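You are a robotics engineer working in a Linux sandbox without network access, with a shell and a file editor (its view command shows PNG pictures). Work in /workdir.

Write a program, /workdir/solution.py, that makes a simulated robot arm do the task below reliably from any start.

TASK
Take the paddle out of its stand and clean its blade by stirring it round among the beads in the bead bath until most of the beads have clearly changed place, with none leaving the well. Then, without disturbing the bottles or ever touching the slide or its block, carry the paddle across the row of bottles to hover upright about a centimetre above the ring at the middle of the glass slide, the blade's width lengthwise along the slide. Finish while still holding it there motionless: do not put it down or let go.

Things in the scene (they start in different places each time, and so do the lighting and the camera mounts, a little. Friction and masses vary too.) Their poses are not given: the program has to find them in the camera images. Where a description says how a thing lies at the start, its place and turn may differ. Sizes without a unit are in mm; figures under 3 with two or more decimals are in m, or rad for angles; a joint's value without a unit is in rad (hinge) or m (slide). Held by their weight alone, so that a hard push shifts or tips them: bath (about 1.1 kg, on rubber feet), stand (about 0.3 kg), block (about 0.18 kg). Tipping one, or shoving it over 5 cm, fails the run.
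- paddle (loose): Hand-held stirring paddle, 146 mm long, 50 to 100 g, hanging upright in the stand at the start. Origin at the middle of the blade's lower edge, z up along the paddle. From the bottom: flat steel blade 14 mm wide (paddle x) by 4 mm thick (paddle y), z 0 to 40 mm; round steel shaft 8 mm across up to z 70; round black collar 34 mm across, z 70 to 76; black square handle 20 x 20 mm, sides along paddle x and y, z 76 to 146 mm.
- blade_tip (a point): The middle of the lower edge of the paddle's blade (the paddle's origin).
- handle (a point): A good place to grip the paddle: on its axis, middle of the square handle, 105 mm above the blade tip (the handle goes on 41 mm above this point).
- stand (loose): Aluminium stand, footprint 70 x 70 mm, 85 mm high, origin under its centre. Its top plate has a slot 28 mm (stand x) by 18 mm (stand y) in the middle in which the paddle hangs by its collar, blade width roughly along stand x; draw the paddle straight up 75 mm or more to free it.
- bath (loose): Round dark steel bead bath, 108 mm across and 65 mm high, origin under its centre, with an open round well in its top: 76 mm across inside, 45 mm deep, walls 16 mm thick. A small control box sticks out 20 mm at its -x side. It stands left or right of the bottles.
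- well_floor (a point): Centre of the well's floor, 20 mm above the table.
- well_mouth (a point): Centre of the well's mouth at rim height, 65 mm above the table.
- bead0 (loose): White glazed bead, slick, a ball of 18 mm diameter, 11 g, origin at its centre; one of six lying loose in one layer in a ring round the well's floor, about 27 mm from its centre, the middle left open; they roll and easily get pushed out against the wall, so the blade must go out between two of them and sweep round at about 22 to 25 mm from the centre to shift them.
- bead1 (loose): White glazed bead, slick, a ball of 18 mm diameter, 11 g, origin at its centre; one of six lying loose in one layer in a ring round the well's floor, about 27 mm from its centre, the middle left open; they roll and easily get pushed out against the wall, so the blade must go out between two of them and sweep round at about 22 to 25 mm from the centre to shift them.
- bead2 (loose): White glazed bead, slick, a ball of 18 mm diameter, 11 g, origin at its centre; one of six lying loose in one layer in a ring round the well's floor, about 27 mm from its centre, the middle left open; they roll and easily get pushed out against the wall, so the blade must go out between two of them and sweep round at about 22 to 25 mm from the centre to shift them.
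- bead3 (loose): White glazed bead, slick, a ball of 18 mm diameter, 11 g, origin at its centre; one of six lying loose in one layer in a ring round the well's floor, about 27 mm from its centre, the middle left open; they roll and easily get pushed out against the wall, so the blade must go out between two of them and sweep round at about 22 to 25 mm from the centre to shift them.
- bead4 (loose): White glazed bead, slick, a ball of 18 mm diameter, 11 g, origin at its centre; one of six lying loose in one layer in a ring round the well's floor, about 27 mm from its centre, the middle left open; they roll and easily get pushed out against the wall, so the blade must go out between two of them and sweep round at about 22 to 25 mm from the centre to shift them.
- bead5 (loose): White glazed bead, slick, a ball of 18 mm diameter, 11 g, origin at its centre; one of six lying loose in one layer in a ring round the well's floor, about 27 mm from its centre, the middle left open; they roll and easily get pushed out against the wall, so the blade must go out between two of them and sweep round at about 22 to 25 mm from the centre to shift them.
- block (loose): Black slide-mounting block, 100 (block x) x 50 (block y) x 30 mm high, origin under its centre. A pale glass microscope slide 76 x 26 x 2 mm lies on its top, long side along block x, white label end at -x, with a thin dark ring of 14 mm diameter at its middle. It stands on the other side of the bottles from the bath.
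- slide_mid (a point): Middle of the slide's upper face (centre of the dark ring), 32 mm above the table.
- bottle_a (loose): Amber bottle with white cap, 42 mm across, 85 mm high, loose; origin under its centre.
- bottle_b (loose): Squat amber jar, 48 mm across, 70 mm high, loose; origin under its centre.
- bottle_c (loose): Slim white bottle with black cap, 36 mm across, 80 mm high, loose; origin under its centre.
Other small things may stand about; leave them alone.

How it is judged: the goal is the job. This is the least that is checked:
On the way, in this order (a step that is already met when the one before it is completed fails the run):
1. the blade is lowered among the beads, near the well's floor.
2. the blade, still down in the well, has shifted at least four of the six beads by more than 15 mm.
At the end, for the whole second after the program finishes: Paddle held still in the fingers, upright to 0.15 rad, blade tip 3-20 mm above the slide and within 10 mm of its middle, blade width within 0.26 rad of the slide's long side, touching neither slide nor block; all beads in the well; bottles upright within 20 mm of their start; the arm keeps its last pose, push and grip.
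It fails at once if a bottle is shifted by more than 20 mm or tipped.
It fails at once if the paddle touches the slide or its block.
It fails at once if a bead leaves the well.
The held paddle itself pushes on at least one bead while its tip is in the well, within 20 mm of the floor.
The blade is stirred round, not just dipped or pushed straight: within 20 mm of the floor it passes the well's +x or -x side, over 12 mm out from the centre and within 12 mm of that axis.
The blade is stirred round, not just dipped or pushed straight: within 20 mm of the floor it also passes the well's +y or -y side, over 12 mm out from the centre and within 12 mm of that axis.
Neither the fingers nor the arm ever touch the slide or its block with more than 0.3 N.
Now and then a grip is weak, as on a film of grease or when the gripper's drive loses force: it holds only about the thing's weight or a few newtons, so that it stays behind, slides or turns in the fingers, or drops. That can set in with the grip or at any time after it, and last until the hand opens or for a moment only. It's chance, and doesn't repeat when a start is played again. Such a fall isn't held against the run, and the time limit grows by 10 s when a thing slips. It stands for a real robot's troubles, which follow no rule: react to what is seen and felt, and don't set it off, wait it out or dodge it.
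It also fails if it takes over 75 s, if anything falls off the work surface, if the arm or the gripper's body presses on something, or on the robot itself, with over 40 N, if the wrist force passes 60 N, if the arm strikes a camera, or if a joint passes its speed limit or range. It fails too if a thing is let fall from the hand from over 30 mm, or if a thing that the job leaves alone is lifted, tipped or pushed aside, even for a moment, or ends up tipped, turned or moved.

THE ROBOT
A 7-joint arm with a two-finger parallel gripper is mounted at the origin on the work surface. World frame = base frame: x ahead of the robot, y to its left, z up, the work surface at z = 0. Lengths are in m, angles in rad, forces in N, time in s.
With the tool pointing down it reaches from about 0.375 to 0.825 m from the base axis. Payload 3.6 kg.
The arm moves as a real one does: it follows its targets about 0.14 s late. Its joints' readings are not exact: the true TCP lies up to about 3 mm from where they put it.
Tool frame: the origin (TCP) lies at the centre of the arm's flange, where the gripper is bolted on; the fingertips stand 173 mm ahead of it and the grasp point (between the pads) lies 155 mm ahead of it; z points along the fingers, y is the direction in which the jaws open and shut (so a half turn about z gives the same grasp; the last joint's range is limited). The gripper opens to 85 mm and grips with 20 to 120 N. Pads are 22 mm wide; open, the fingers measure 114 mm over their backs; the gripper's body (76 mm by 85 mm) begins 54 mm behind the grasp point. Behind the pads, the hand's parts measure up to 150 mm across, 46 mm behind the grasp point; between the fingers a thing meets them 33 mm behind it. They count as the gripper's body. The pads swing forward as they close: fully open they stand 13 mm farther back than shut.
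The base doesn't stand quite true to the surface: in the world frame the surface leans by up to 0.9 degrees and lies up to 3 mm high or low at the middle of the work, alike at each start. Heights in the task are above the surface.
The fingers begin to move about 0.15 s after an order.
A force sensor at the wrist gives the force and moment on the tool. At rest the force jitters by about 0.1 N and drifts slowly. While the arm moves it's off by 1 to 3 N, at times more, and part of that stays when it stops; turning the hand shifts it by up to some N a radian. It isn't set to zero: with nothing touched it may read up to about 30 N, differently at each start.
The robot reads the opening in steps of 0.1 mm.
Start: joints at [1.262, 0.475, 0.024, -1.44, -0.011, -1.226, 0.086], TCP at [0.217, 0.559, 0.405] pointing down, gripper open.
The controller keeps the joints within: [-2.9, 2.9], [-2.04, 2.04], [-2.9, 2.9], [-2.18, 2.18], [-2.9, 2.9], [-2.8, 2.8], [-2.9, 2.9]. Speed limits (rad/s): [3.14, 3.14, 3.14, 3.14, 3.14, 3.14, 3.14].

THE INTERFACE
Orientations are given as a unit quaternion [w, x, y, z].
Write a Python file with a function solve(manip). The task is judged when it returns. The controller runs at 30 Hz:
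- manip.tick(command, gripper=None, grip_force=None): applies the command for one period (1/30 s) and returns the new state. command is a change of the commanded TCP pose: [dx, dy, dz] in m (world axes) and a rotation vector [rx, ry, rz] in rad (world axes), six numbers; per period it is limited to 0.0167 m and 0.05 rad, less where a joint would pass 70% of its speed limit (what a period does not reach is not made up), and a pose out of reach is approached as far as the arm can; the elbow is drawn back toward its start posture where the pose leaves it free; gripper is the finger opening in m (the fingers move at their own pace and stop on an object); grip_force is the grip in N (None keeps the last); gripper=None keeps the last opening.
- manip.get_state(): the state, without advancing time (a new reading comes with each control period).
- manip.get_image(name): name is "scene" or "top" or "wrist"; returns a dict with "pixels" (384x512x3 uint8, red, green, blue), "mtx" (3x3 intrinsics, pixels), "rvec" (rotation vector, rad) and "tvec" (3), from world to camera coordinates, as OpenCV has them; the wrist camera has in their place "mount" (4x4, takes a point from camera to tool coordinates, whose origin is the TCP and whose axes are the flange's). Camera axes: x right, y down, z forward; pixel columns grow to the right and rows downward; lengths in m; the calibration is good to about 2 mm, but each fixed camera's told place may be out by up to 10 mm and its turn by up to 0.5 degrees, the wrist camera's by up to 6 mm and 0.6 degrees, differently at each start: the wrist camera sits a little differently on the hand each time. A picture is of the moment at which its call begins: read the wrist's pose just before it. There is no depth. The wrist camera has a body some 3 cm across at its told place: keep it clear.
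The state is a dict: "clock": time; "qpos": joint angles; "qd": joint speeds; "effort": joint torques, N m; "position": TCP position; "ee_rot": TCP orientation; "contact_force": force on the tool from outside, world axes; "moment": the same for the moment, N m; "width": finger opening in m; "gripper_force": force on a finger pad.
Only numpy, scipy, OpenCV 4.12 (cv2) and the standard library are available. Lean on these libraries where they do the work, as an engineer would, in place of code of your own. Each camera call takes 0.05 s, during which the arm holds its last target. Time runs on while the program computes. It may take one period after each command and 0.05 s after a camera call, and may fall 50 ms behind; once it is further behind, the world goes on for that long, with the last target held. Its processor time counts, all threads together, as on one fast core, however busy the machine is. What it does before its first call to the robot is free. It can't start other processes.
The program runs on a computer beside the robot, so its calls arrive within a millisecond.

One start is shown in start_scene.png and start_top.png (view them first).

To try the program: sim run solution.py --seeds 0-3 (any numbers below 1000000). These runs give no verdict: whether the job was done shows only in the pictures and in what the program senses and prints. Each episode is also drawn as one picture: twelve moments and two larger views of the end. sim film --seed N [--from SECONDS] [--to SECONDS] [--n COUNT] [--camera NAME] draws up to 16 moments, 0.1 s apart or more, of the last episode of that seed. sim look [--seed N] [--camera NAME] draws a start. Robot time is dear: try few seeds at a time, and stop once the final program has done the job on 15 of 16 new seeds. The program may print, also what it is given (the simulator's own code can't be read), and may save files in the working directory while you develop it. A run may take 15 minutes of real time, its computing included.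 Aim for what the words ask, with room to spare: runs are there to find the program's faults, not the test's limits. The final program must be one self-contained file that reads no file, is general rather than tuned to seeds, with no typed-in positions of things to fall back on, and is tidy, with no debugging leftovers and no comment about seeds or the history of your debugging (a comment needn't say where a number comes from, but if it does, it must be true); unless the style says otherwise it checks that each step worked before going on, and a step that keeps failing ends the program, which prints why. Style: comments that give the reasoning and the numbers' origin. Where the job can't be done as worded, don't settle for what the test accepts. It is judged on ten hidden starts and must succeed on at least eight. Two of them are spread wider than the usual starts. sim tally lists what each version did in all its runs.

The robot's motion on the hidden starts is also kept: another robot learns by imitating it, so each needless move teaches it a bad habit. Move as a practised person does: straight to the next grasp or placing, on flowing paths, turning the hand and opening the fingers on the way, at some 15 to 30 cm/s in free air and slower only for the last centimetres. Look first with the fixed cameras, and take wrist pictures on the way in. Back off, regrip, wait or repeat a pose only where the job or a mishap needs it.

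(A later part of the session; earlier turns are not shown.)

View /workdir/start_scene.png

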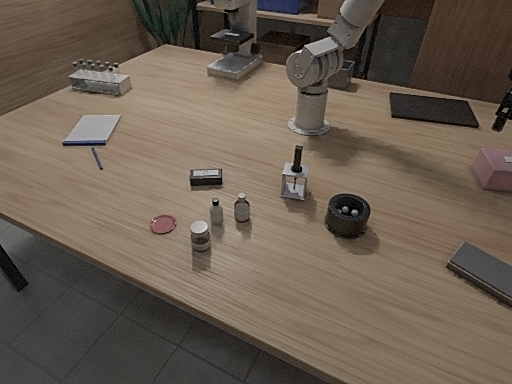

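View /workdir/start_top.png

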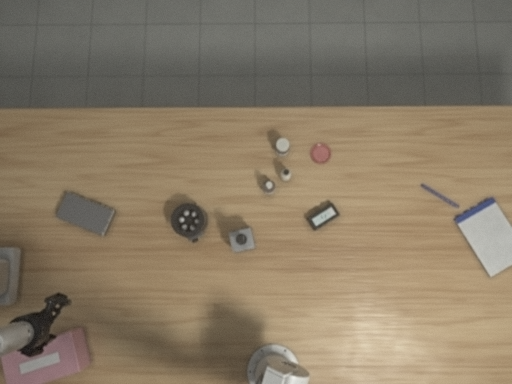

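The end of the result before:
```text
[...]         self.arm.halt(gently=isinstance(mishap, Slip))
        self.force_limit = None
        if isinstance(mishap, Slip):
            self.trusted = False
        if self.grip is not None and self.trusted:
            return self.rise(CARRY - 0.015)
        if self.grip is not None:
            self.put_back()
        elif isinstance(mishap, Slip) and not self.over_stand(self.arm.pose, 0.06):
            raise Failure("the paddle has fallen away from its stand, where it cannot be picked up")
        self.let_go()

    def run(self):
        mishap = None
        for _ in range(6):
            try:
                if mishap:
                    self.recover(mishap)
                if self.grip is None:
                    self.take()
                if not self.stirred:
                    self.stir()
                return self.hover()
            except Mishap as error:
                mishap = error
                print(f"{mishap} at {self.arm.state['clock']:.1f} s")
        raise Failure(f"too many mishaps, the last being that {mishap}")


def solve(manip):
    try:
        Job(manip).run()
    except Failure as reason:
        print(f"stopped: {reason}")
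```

```bash
cd /workdir && sim run solution.py --seeds 102 2>&1 | tail -20
```

```text
seed 102: ran (17.9 s, 0.08 s of it while the program computed)
  peaks (forces smoothed over 0.04 s; joint_speed as a share of its limit): {'wrist_N': 5.25, 'joint_speed': 0.4}
  printed:
    saw a bead swept from its place 3 times
    holding the blade 9.7 mm above the slide, 0.4 mm from the ring's centre
seed 102 drawn, picture: /workdir/pics/film_93_102.png
1 run
```

```bash
cd /workdir && sim run solution.py --seeds 200-207 2>&1 | tail -80
```

```text
seed 200: ran (16.8 s, 0.07 s of it while the program computed)
  peaks (forces smoothed over 0.04 s; joint_speed as a share of its limit): {'wrist_N': 13.26, 'joint_speed': 0.31}
  printed:
    saw a bead swept from its place 5 times
    holding the blade 10.1 mm above the slide, 2.9 mm from the ring's centre
seed 201: ran (16.62 s, 0.07 s of it while the program computed)
  peaks (forces smoothed over 0.04 s; joint_speed as a share of its limit): {'wrist_N': 11.91, 'joint_speed': 0.37}
  printed:
    saw a bead swept from its place 4 times
    holding the blade 11.3 mm above the slide, 1.1 mm from the ring's centre
seed 202: ran (20.72 s, 0.07 s of it while the program computed)
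  peaks (forces smoothed over 0.04 s; joint_speed as a share of its limit): {'wrist_N': 6.57, 'joint_speed': 0.41}
  printed:
    the gripper has lost its force at 4.7 s
    the paddle slid 39 mm and turned -0.01 rad
    the paddle has left the fingers at 4.8 s
    saw a bead swept from its place 5 times
    holding the blade 11.1 mm above the slide, 2.3 mm from the ring's centre
seed 203: ran (17.4 s, 0.07 s of it while the program computed)
  peaks (forces smoothed over 0.04 s; joint_speed as a share of its limit): {'wrist_N': 7.63, 'joint_speed': 0.36}
  printed:
    saw a bead swept from its place 6 times
    the paddle slid 6 mm and turned 0.04 rad
    holding the blade 9.6 mm above the slide, 0.6 mm from the ring's centre
seed 204: ran (16.57 s, 0.07 s of it while the program computed)
  peaks (forces smoothed over 0.04 s; joint_speed as a share of its limit): {'wrist_N': 10.57, 'joint_speed': 0.37}
  printed:
    saw a bead swept from its place 5 times
    holding the blade 10.2 mm above the slide, 0.9 mm from the ring's centre
seed 205: ran (18.22 s)
  peaks (forces smoothed over 0.04 s; joint_speed as a share of its limit): {'wrist_N': 13.69, 'joint_speed': 0.3}
  printed:
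    saw a bead swept from its place 5 times
    holding the blade 10.6 mm above the slide, 0.5 mm from the ring's centre
seed 206: ran (16.74 s, 0.06 s of it while the program computed)
  peaks (forces smoothed over 0.04 s; joint_speed as a share of its limit): {'wrist_N': 10.25, 'joint_speed': 0.35}
  printed:
    saw a bead swept from its place 5 times
    holding the blade 9.5 mm above the slide, 1.4 mm from the ring's centre
seed 207: ran (16.98 s)
  peaks (forces smoothed over 0.04 s; joint_speed as a share of its limit): {'wrist_N': 6.51, 'joint_speed': 0.52}
  printed:
    the paddle slid 3 mm and turned -0.00 rad
    saw a bead swept from its place 6 times
    holding the blade 10.9 mm above the slide, 0.6 mm from the ring's centre
seed 200 drawn, picture: /workdir/pics/film_101_200.png
seed 201 drawn, picture: /workdir/pics/film_101_201.png
seed 202 drawn, picture: /workdir/pics/film_101_202.png
seed 203 drawn, picture: /workdir/pics/film_101_203.png
seed 204 drawn, picture: /workdir/pics/film_101_204.png
seed 205 drawn, picture: /workdir/pics/film_101_205.png
seed 206 drawn, picture: /workdir/pics/film_101_206.png
seed 207 drawn, picture: /workdir/pics/film_101_207.png
8 run
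```

```bash
cd /workdir && sim run solution.py --seeds 208-215 2>&1 | tail -80
```

View /workdir/pics/film_101_202.png

```text
seed 208: ran (16.9 s, 0.07 s of it while the program computed)
  peaks (forces smoothed over 0.04 s; joint_speed as a share of its limit): {'wrist_N': 4.84, 'joint_speed': 0.3}
  printed:
    saw a bead swept from its place 4 times
    holding the blade 11.0 mm above the slide, 2.2 mm from the ring's centre
seed 209: ran (17.89 s, 0.06 s of it while the program computed)
  peaks (forces smoothed over 0.04 s; joint_speed as a share of its limit): {'wrist_N': 2.98, 'joint_speed': 0.43}
  printed:
    saw a bead swept from its place 5 times
    holding the blade 10.6 mm above the slide, 0.4 mm from the ring's centre
seed 210: ran (16.31 s, 0.07 s of it while the program computed)
  peaks (forces smoothed over 0.04 s; joint_speed as a share of its limit): {'wrist_N': 9.5, 'joint_speed': 0.26}
  printed:
    saw a bead swept from its place 6 times
    holding the blade 11.0 mm above the slide, 1.7 mm from the ring's centre
seed 211: ran (20.72 s, 0.06 s of it while the program computed)
  peaks (forces smoothed over 0.04 s; joint_speed as a share of its limit): {'wrist_N': 10.45, 'joint_speed': 0.24}
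  printed:
    the paddle slid 7 mm and turned 0.02 rad
    the gripper has lost its force at 5.1 s
    the paddle has left the fingers at 5.2 s
    saw a bead swept from its place 6 times
    holding the blade 9.9 mm above the slide, 1.5 mm from the ring's centre
seed 212: ran (18.22 s, 0.06 s of it while the program computed)
  peaks (forces smoothed over 0.04 s; joint_speed as a share of its limit): {'wrist_N': 15.5, 'joint_speed': 0.27}
  printed:
    the paddle slid 6 mm and turned 0.01 rad
    the paddle slid 8 mm and turned -0.02 rad
    saw a bead swept from its place 6 times
    holding the blade 8.8 mm above the slide, 0.9 mm from the ring's centre
seed 213: ran (32.92 s, 0.07 s of it while the program computed)
  peaks (forces smoothed over 0.04 s; joint_speed as a share of its limit): {'wrist_N': 10.39, 'joint_speed': 0.41}
  printed:
    the gripper has lost its force at 9.9 s
    the paddle slid 5 mm and turned -0.00 rad
    the gripper has lost its force at 17.1 s
    the paddle has left the fingers at 17.2 s
    saw a bead swept from its place 5 times
    the paddle slid 2 mm and turned 0.03 rad
    holding the blade 10.1 mm above the slide, 0.2 mm from the ring's centre
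seed 214: ran (17.82 s, 0.07 s of it while the program computed)
  peaks (forces smoothed over 0.04 s; joint_speed as a share of its limit): {'wrist_N': 10.37, 'joint_speed': 0.33}
  printed:
    saw a bead swept from its place 4 times
    holding the blade 10.3 mm above the slide, 2.5 mm from the ring's centre
seed 215: ran (22.21 s, 0.07 s of it while the program computed)
  peaks (forces smoothed over 0.04 s; joint_speed as a share of its limit): {'wrist_N': 5.77, 'joint_speed': 0.37}
  printed:
    the gripper has lost its force at 4.8 s
    saw a bead swept from its place 5 times
    holding the blade 8.7 mm above the slide, 0.7 mm from the ring's centre
seed 208 drawn, picture: /workdir/pics/film_109_208.png
seed 209 drawn, picture: /workdir/pics/film_109_209.png
seed 210 drawn, picture: /workdir/pics/film_109_210.png
seed 211 drawn, picture: /workdir/pics/film_109_211.png
seed 212 drawn, picture: /workdir/pics/film_109_212.png
seed 213 drawn, picture: /workdir/pics/film_109_213.png
seed 214 drawn, picture: /workdir/pics/film_109_214.png
seed 215 drawn, picture: /workdir/pics/film_109_215.png
8 run
```

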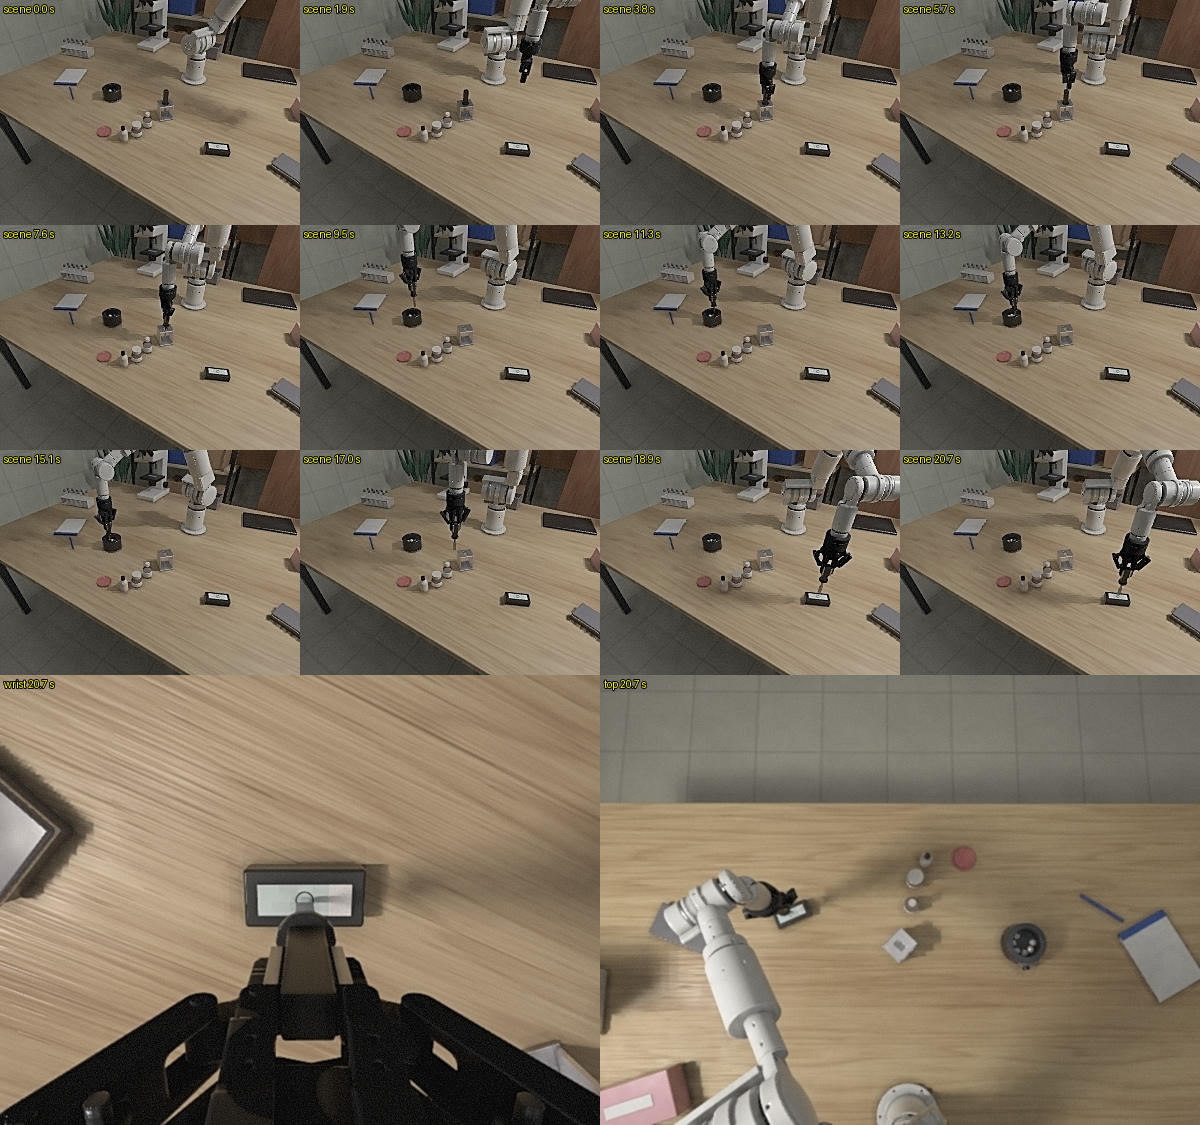

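```bash
cd /workdir && cat > mont.py <<'E'
import cv2,glob,numpy as np
fs=[sorted(glob.glob(f'pics/film_*_{s}.png'))[-1] for s in range(200,216)]
W=[];T=[]
for s,f in zip(range(200,216),fs):
    im=cv2.imread(f)
    w=cv2.resize(im[675+150:675+310,200:410],None,fx=1.6,fy=1.6,interpolation=cv2.INTER_CUBIC)
    cv2.putText(w,str(s),(4,18),0,0.6,(0,255,255),2);W.append(w)
    t=im[675+130:675+370,600:1200].copy();cv2.putText(t,str(s),(4,18),0,0.6,(0,255,255),2);T.append(t)
cv2.imwrite('pics/ends_w.png',np.vstack([np.hstack(W[i:i+4]) for i in range(0,16,4)]))
cv2.imwrite('pics/ends_t.png',np.vstack([np.hstack(T[i:i+2]) for i in range(0,16,2)]))
E
python3 mont.py; sim tally | tail -15
```

View /workdir/pics/ends_w.png

View /workdir/pics/ends_t.png

View /workdir/pics/film_109_213.png

```text
versions 1-7: 38 runs
version 8, dev.py: 8 runs, on seeds 8-15; peak wrist force 13 N, highest fall 0 mm, largest shift of a thing to be left alone 0 mm
version 9, dev.py: 16 runs, on seeds 8,11,15,20-32; peak wrist force 14 N, highest fall 0 mm, largest shift of a thing to be left alone 0 mm
version 10, dev.py: 4 runs, on seeds 33-36; peak wrist force 12 N, highest fall 0 mm, largest shift of a thing to be left alone 0 mm
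version 11, dev.py: 1 runs, on seeds 40; peak wrist force 8 N, highest fall 0 mm, largest shift of a thing to be left alone 0 mm
version 12, dev.py: 1 runs, on seeds 41; peak wrist force 12 N, highest fall 1 mm, largest shift of a thing to be left alone 0 mm
version 13, dev.py: 1 runs, on seeds 42; peak wrist force 8 N, highest fall 0 mm, largest shift of a thing to be left alone 0 mm
version 14, dev.py: 1 runs, on seeds 43; peak wrist force 14 N, highest fall 15 mm, largest shift of a thing to be left alone 0 mm
version 15, dev.py: 1 runs, on seeds 43; peak wrist force 15 N, highest fall 0 mm, largest shift of a thing to be left alone 0 mm
version 16, dev.py: 1 runs, on seeds 44; peak wrist force 12 N, highest fall 16 mm, largest shift of a thing to be left alone 0 mm
version 17, solution.py: 16 runs, on seeds 100-115; peak wrist force 14 N, highest fall 4 mm, largest shift of a thing to be left alone 72 mm
version 18, dev.py: 4 runs, on seeds 102,104,109-110; peak wrist force 14 N, highest fall 2 mm, largest shift of a thing to be left alone 0 mm
version 19, solution.py as it stands: 17 runs, on seeds 102,200-215; peak wrist force 16 N, highest fall 0 mm, largest shift of a thing to be left alone 0 mm
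```

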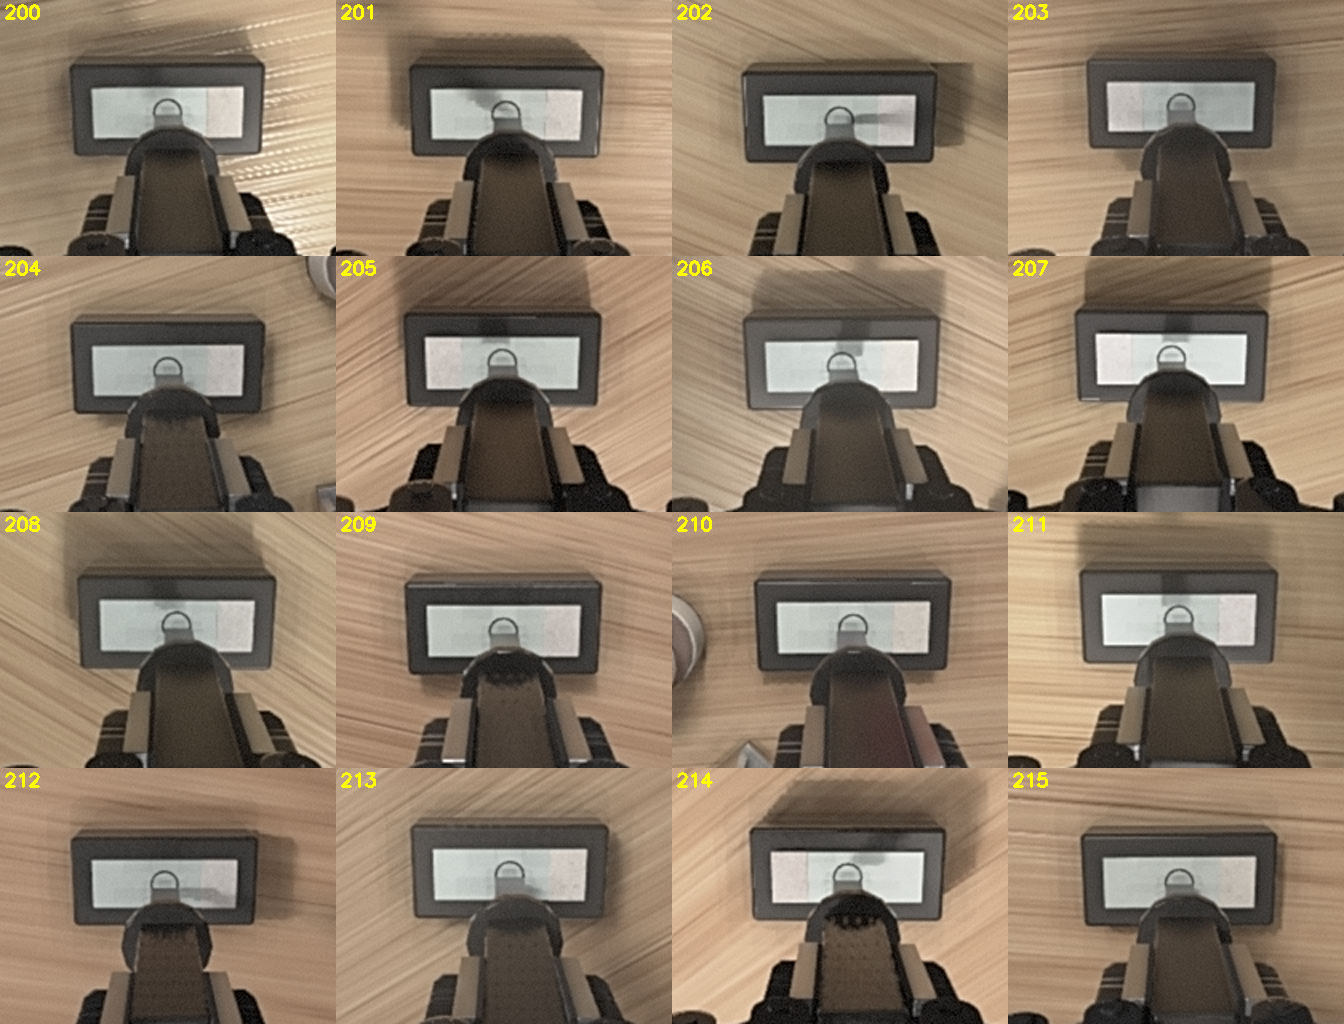

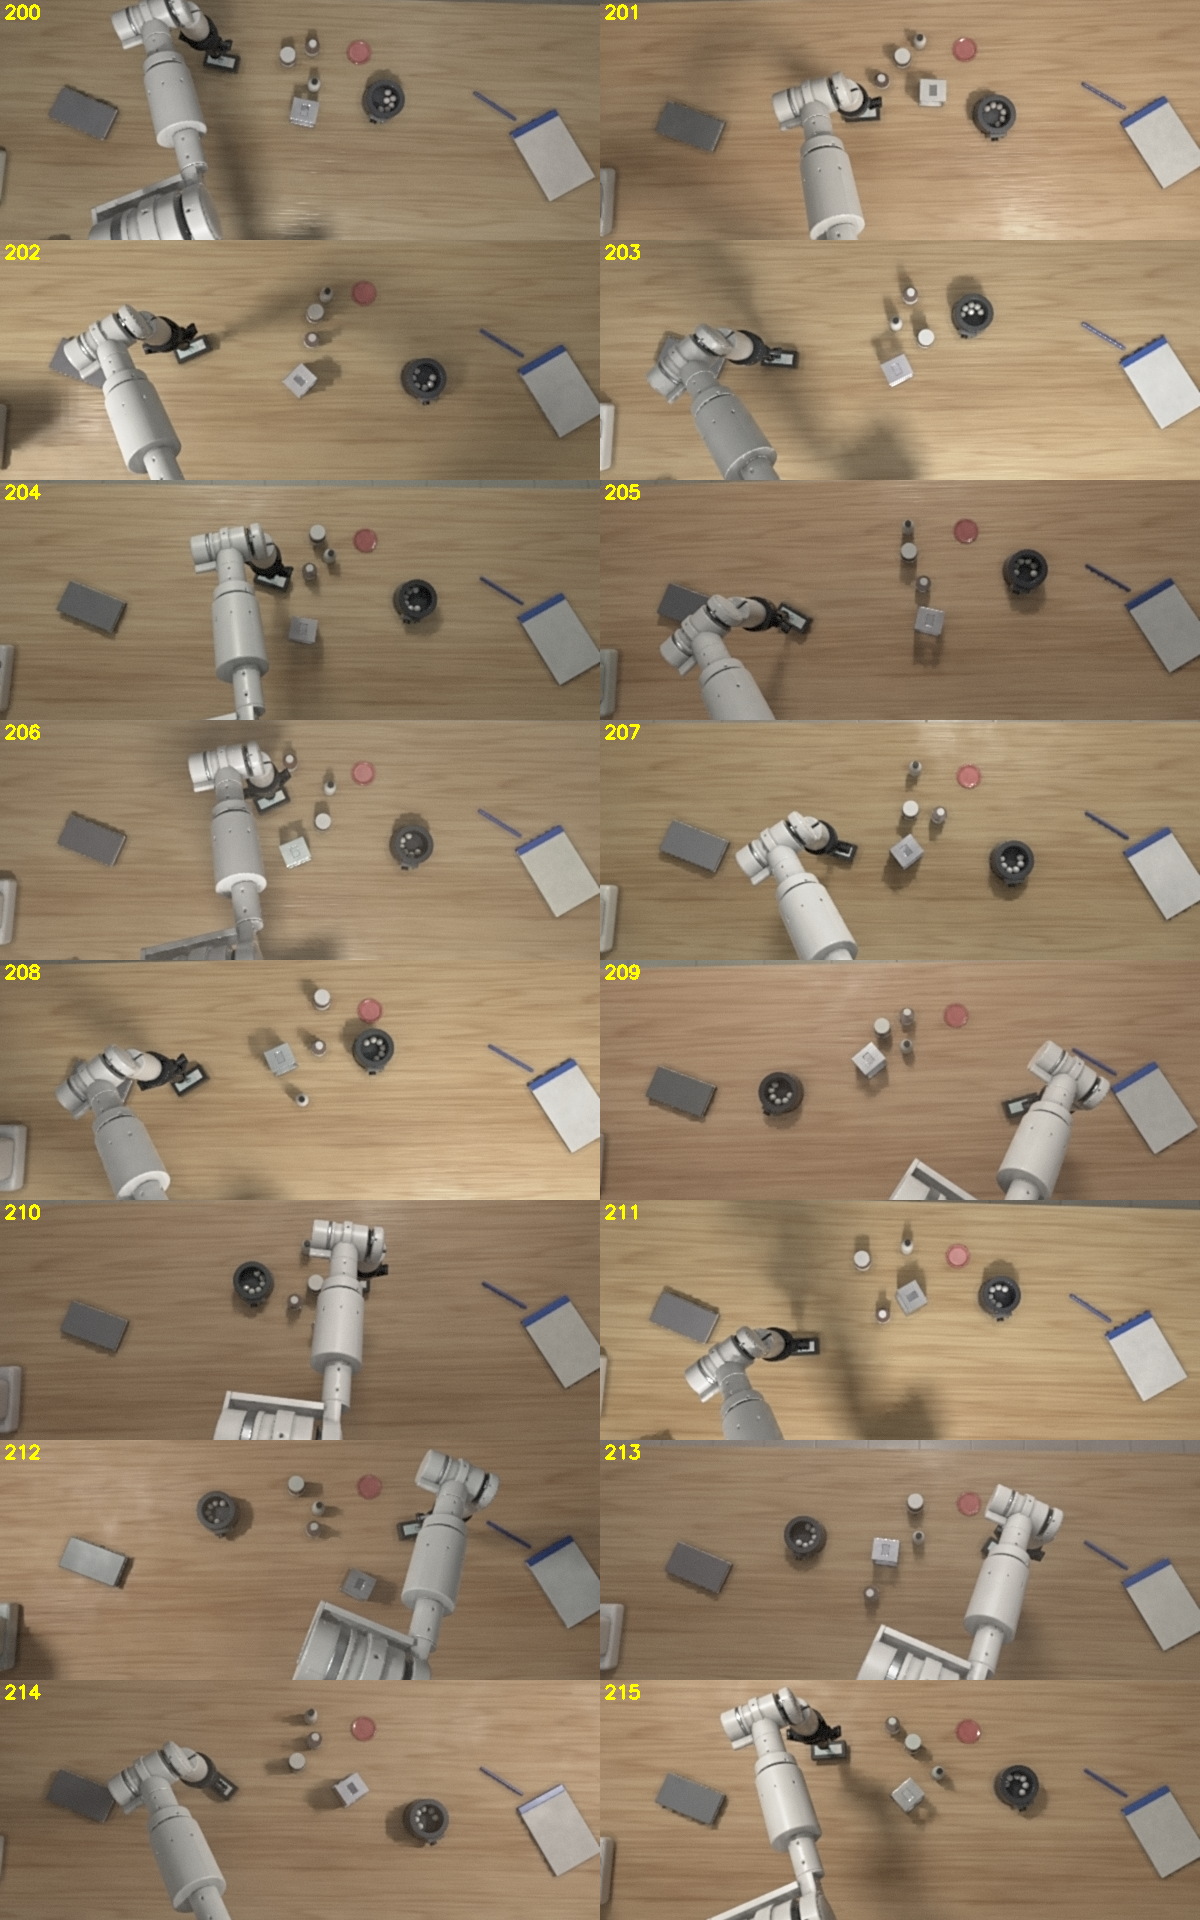

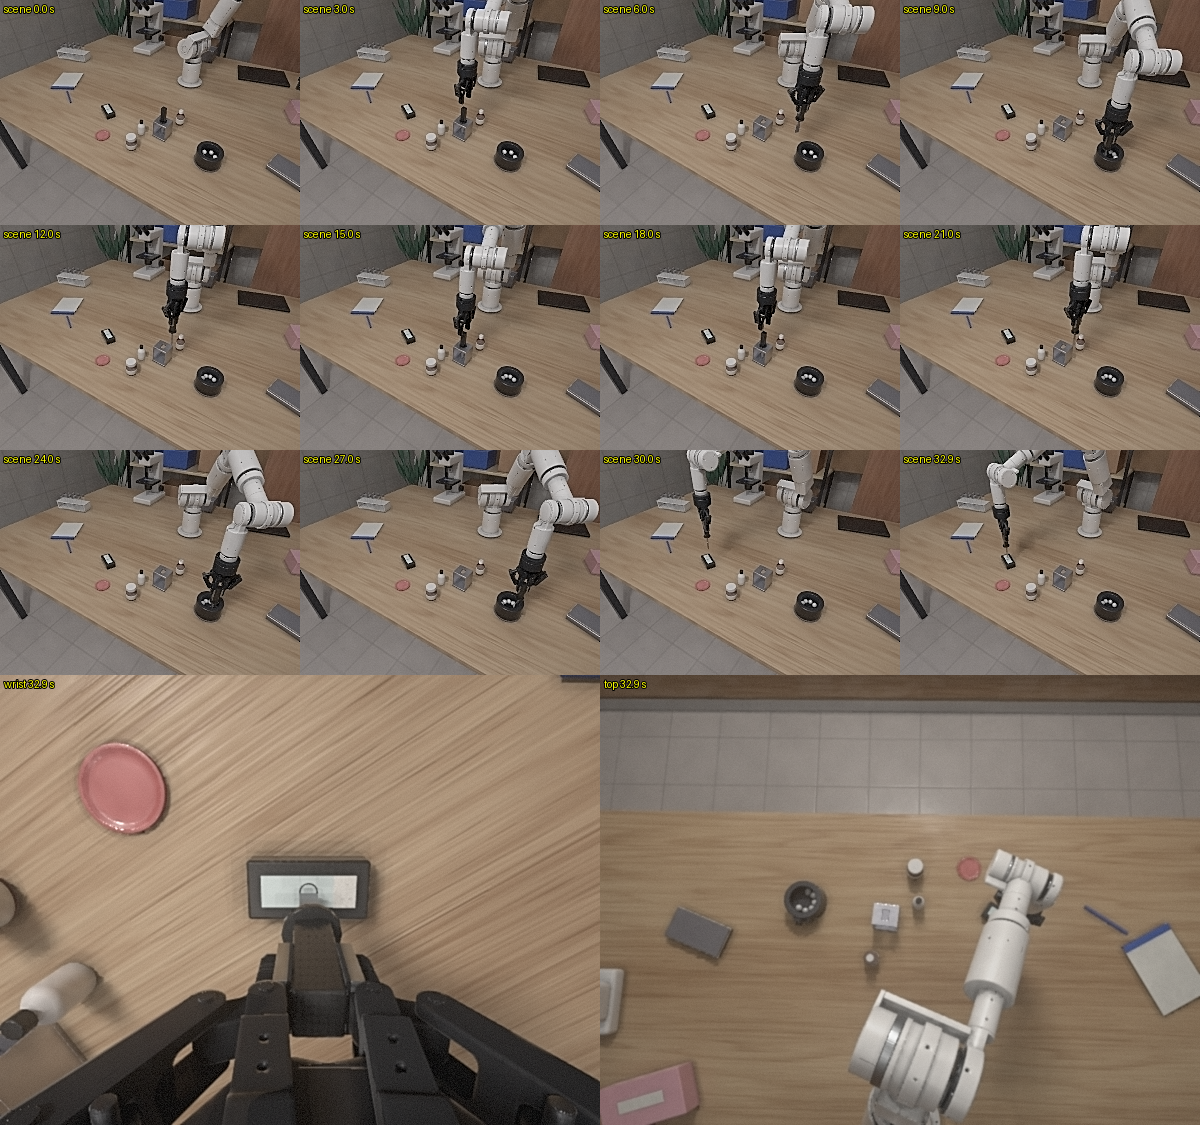

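```bash
cd /workdir && sim tally --help 2>&1 | head; sim tally | head -5; ls -t pics | grep -E '_1(0[0-9]|1[0-5])\.png' ; cat > mont2.py <<'E'
import cv2,glob,numpy as np,os
out=[]
for s in range(100,116):
    f=sorted(glob.glob(f'pics/film_*_{s}.png'),key=os.path.getmtime)[0]
    im=cv2.imread(f); print(s,f,im.shape)
    a=im[0:225,0:300];b=im[450:675,900:1200]
    d=np.clip(cv2.absdiff(a,b).astype(int)*3,0,255).astype(np.uint8)
    r=np.hstack([a,b,d]).copy();cv2.putText(r,str(s),(4,40),0,0.6,(0,255,255),2);out.append(r)
cv2.imwrite('pics/d0.png',np.vstack([np.hstack(out[i:i+2]) for i in range(0,8,2)]))
cv2.imwrite('pics/d1.png',np.vstack([np.hstack(out[i:i+2]) for i in range(8,16,2)]))
E
python3 mont2.py
```

View /workdir/pics/d0.png

View /workdir/pics/d1.png

```text
usage: sim tally [-h] [program]

positional arguments:
  program

options:
  -h, --help  show this help message and exit
versions 1-7: 38 runs
version 8, dev.py: 8 runs, on seeds 8-15; peak wrist force 13 N, highest fall 0 mm, largest shift of a thing to be left alone 0 mm
version 9, dev.py: 16 runs, on seeds 8,11,15,20-32; peak wrist force 14 N, highest fall 0 mm, largest shift of a thing to be left alone 0 mm
version 10, dev.py: 4 runs, on seeds 33-36; peak wrist force 12 N, highest fall 0 mm, largest shift of a thing to be left alone 0 mm
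version 11, dev.py: 1 runs, on seeds 40; peak wrist force 8 N, highest fall 0 mm, largest shift of a thing to be left alone 0 mm
film_93_102.png
film_92_110.png
film_92_109.png
film_92_104.png
film_92_102.png
film_88_115.png
film_88_114.png
film_88_113.png
film_88_112.png
film_88_111.png
film_88_110.png
film_88_109.png
film_88_108.png
film_88_107.png
film_88_106.png
film_88_105.png
film_88_104.png
film_88_103.png
film_88_102.png
film_88_101.png
film_88_100.png
100 pics/film_88_100.png (1125, 1200, 3)
101 pics/film_88_101.png (1125, 1200, 3)
102 pics/film_88_102.png (1125, 1200, 3)
103 pics/film_88_103.png (1125, 1200, 3)
104 pics/film_88_104.png (1125, 1200, 3)
105 pics/film_88_105.png (1125, 1200, 3)
106 pics/film_88_106.png (1125, 1200, 3)
107 pics/film_88_107.png (1125, 1200, 3)
108 pics/film_88_108.png (1125, 1200, 3)
109 pics/film_88_109.png (1125, 1200, 3)
110 pics/film_88_110.png (1125, 1200, 3)
111 pics/film_88_111.png (1125, 1200, 3)
112 pics/film_88_112.png (1125, 1200, 3)
113 pics/film_88_113.png (1125, 1200, 3)
114 pics/film_88_114.png (1125, 1200, 3)
115 pics/film_88_115.png (1125, 1200, 3)
```

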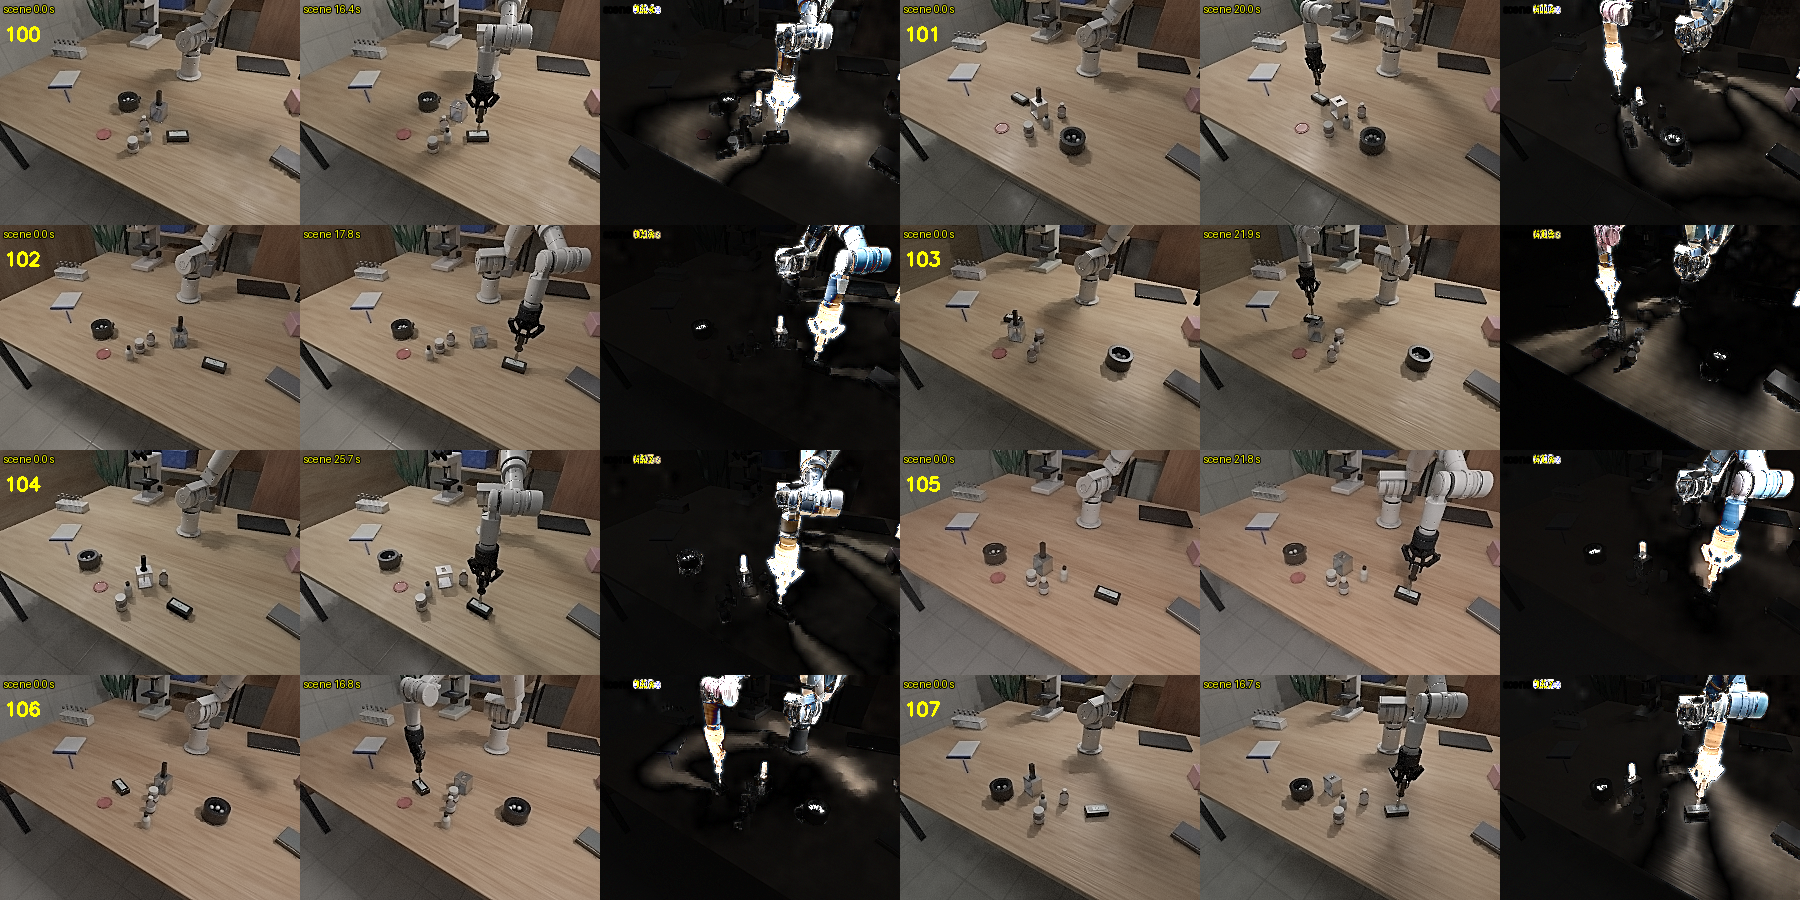

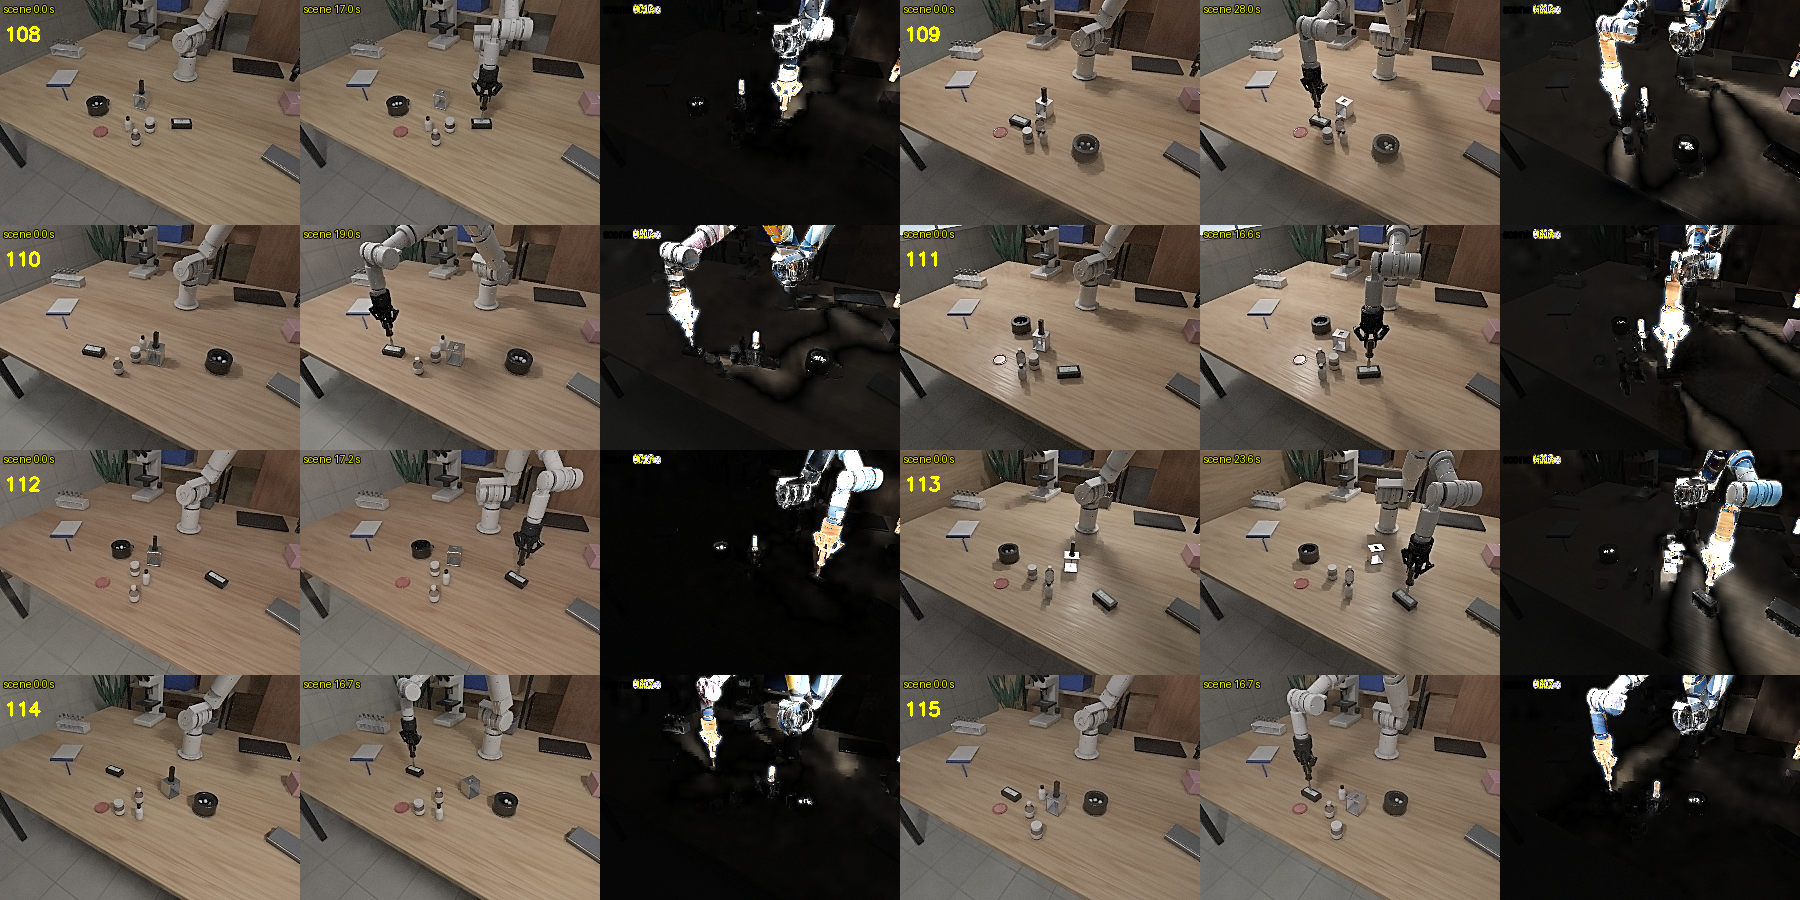

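```bash
cd /workdir && sim film --seed 113 --from 3 --to 12.5 --n 16 --camera wrist; sim film --seed 113 --from 3 --to 12.5 --n 16 --camera scene; ls -t pics | head -3
```

View /workdir/pics/film_88_113.png

```text
picture: /workdir/pics/part_0_113.png
picture: /workdir/pics/part_1_113.png
part_1_113.png
part_0_113.png
d1.png
```

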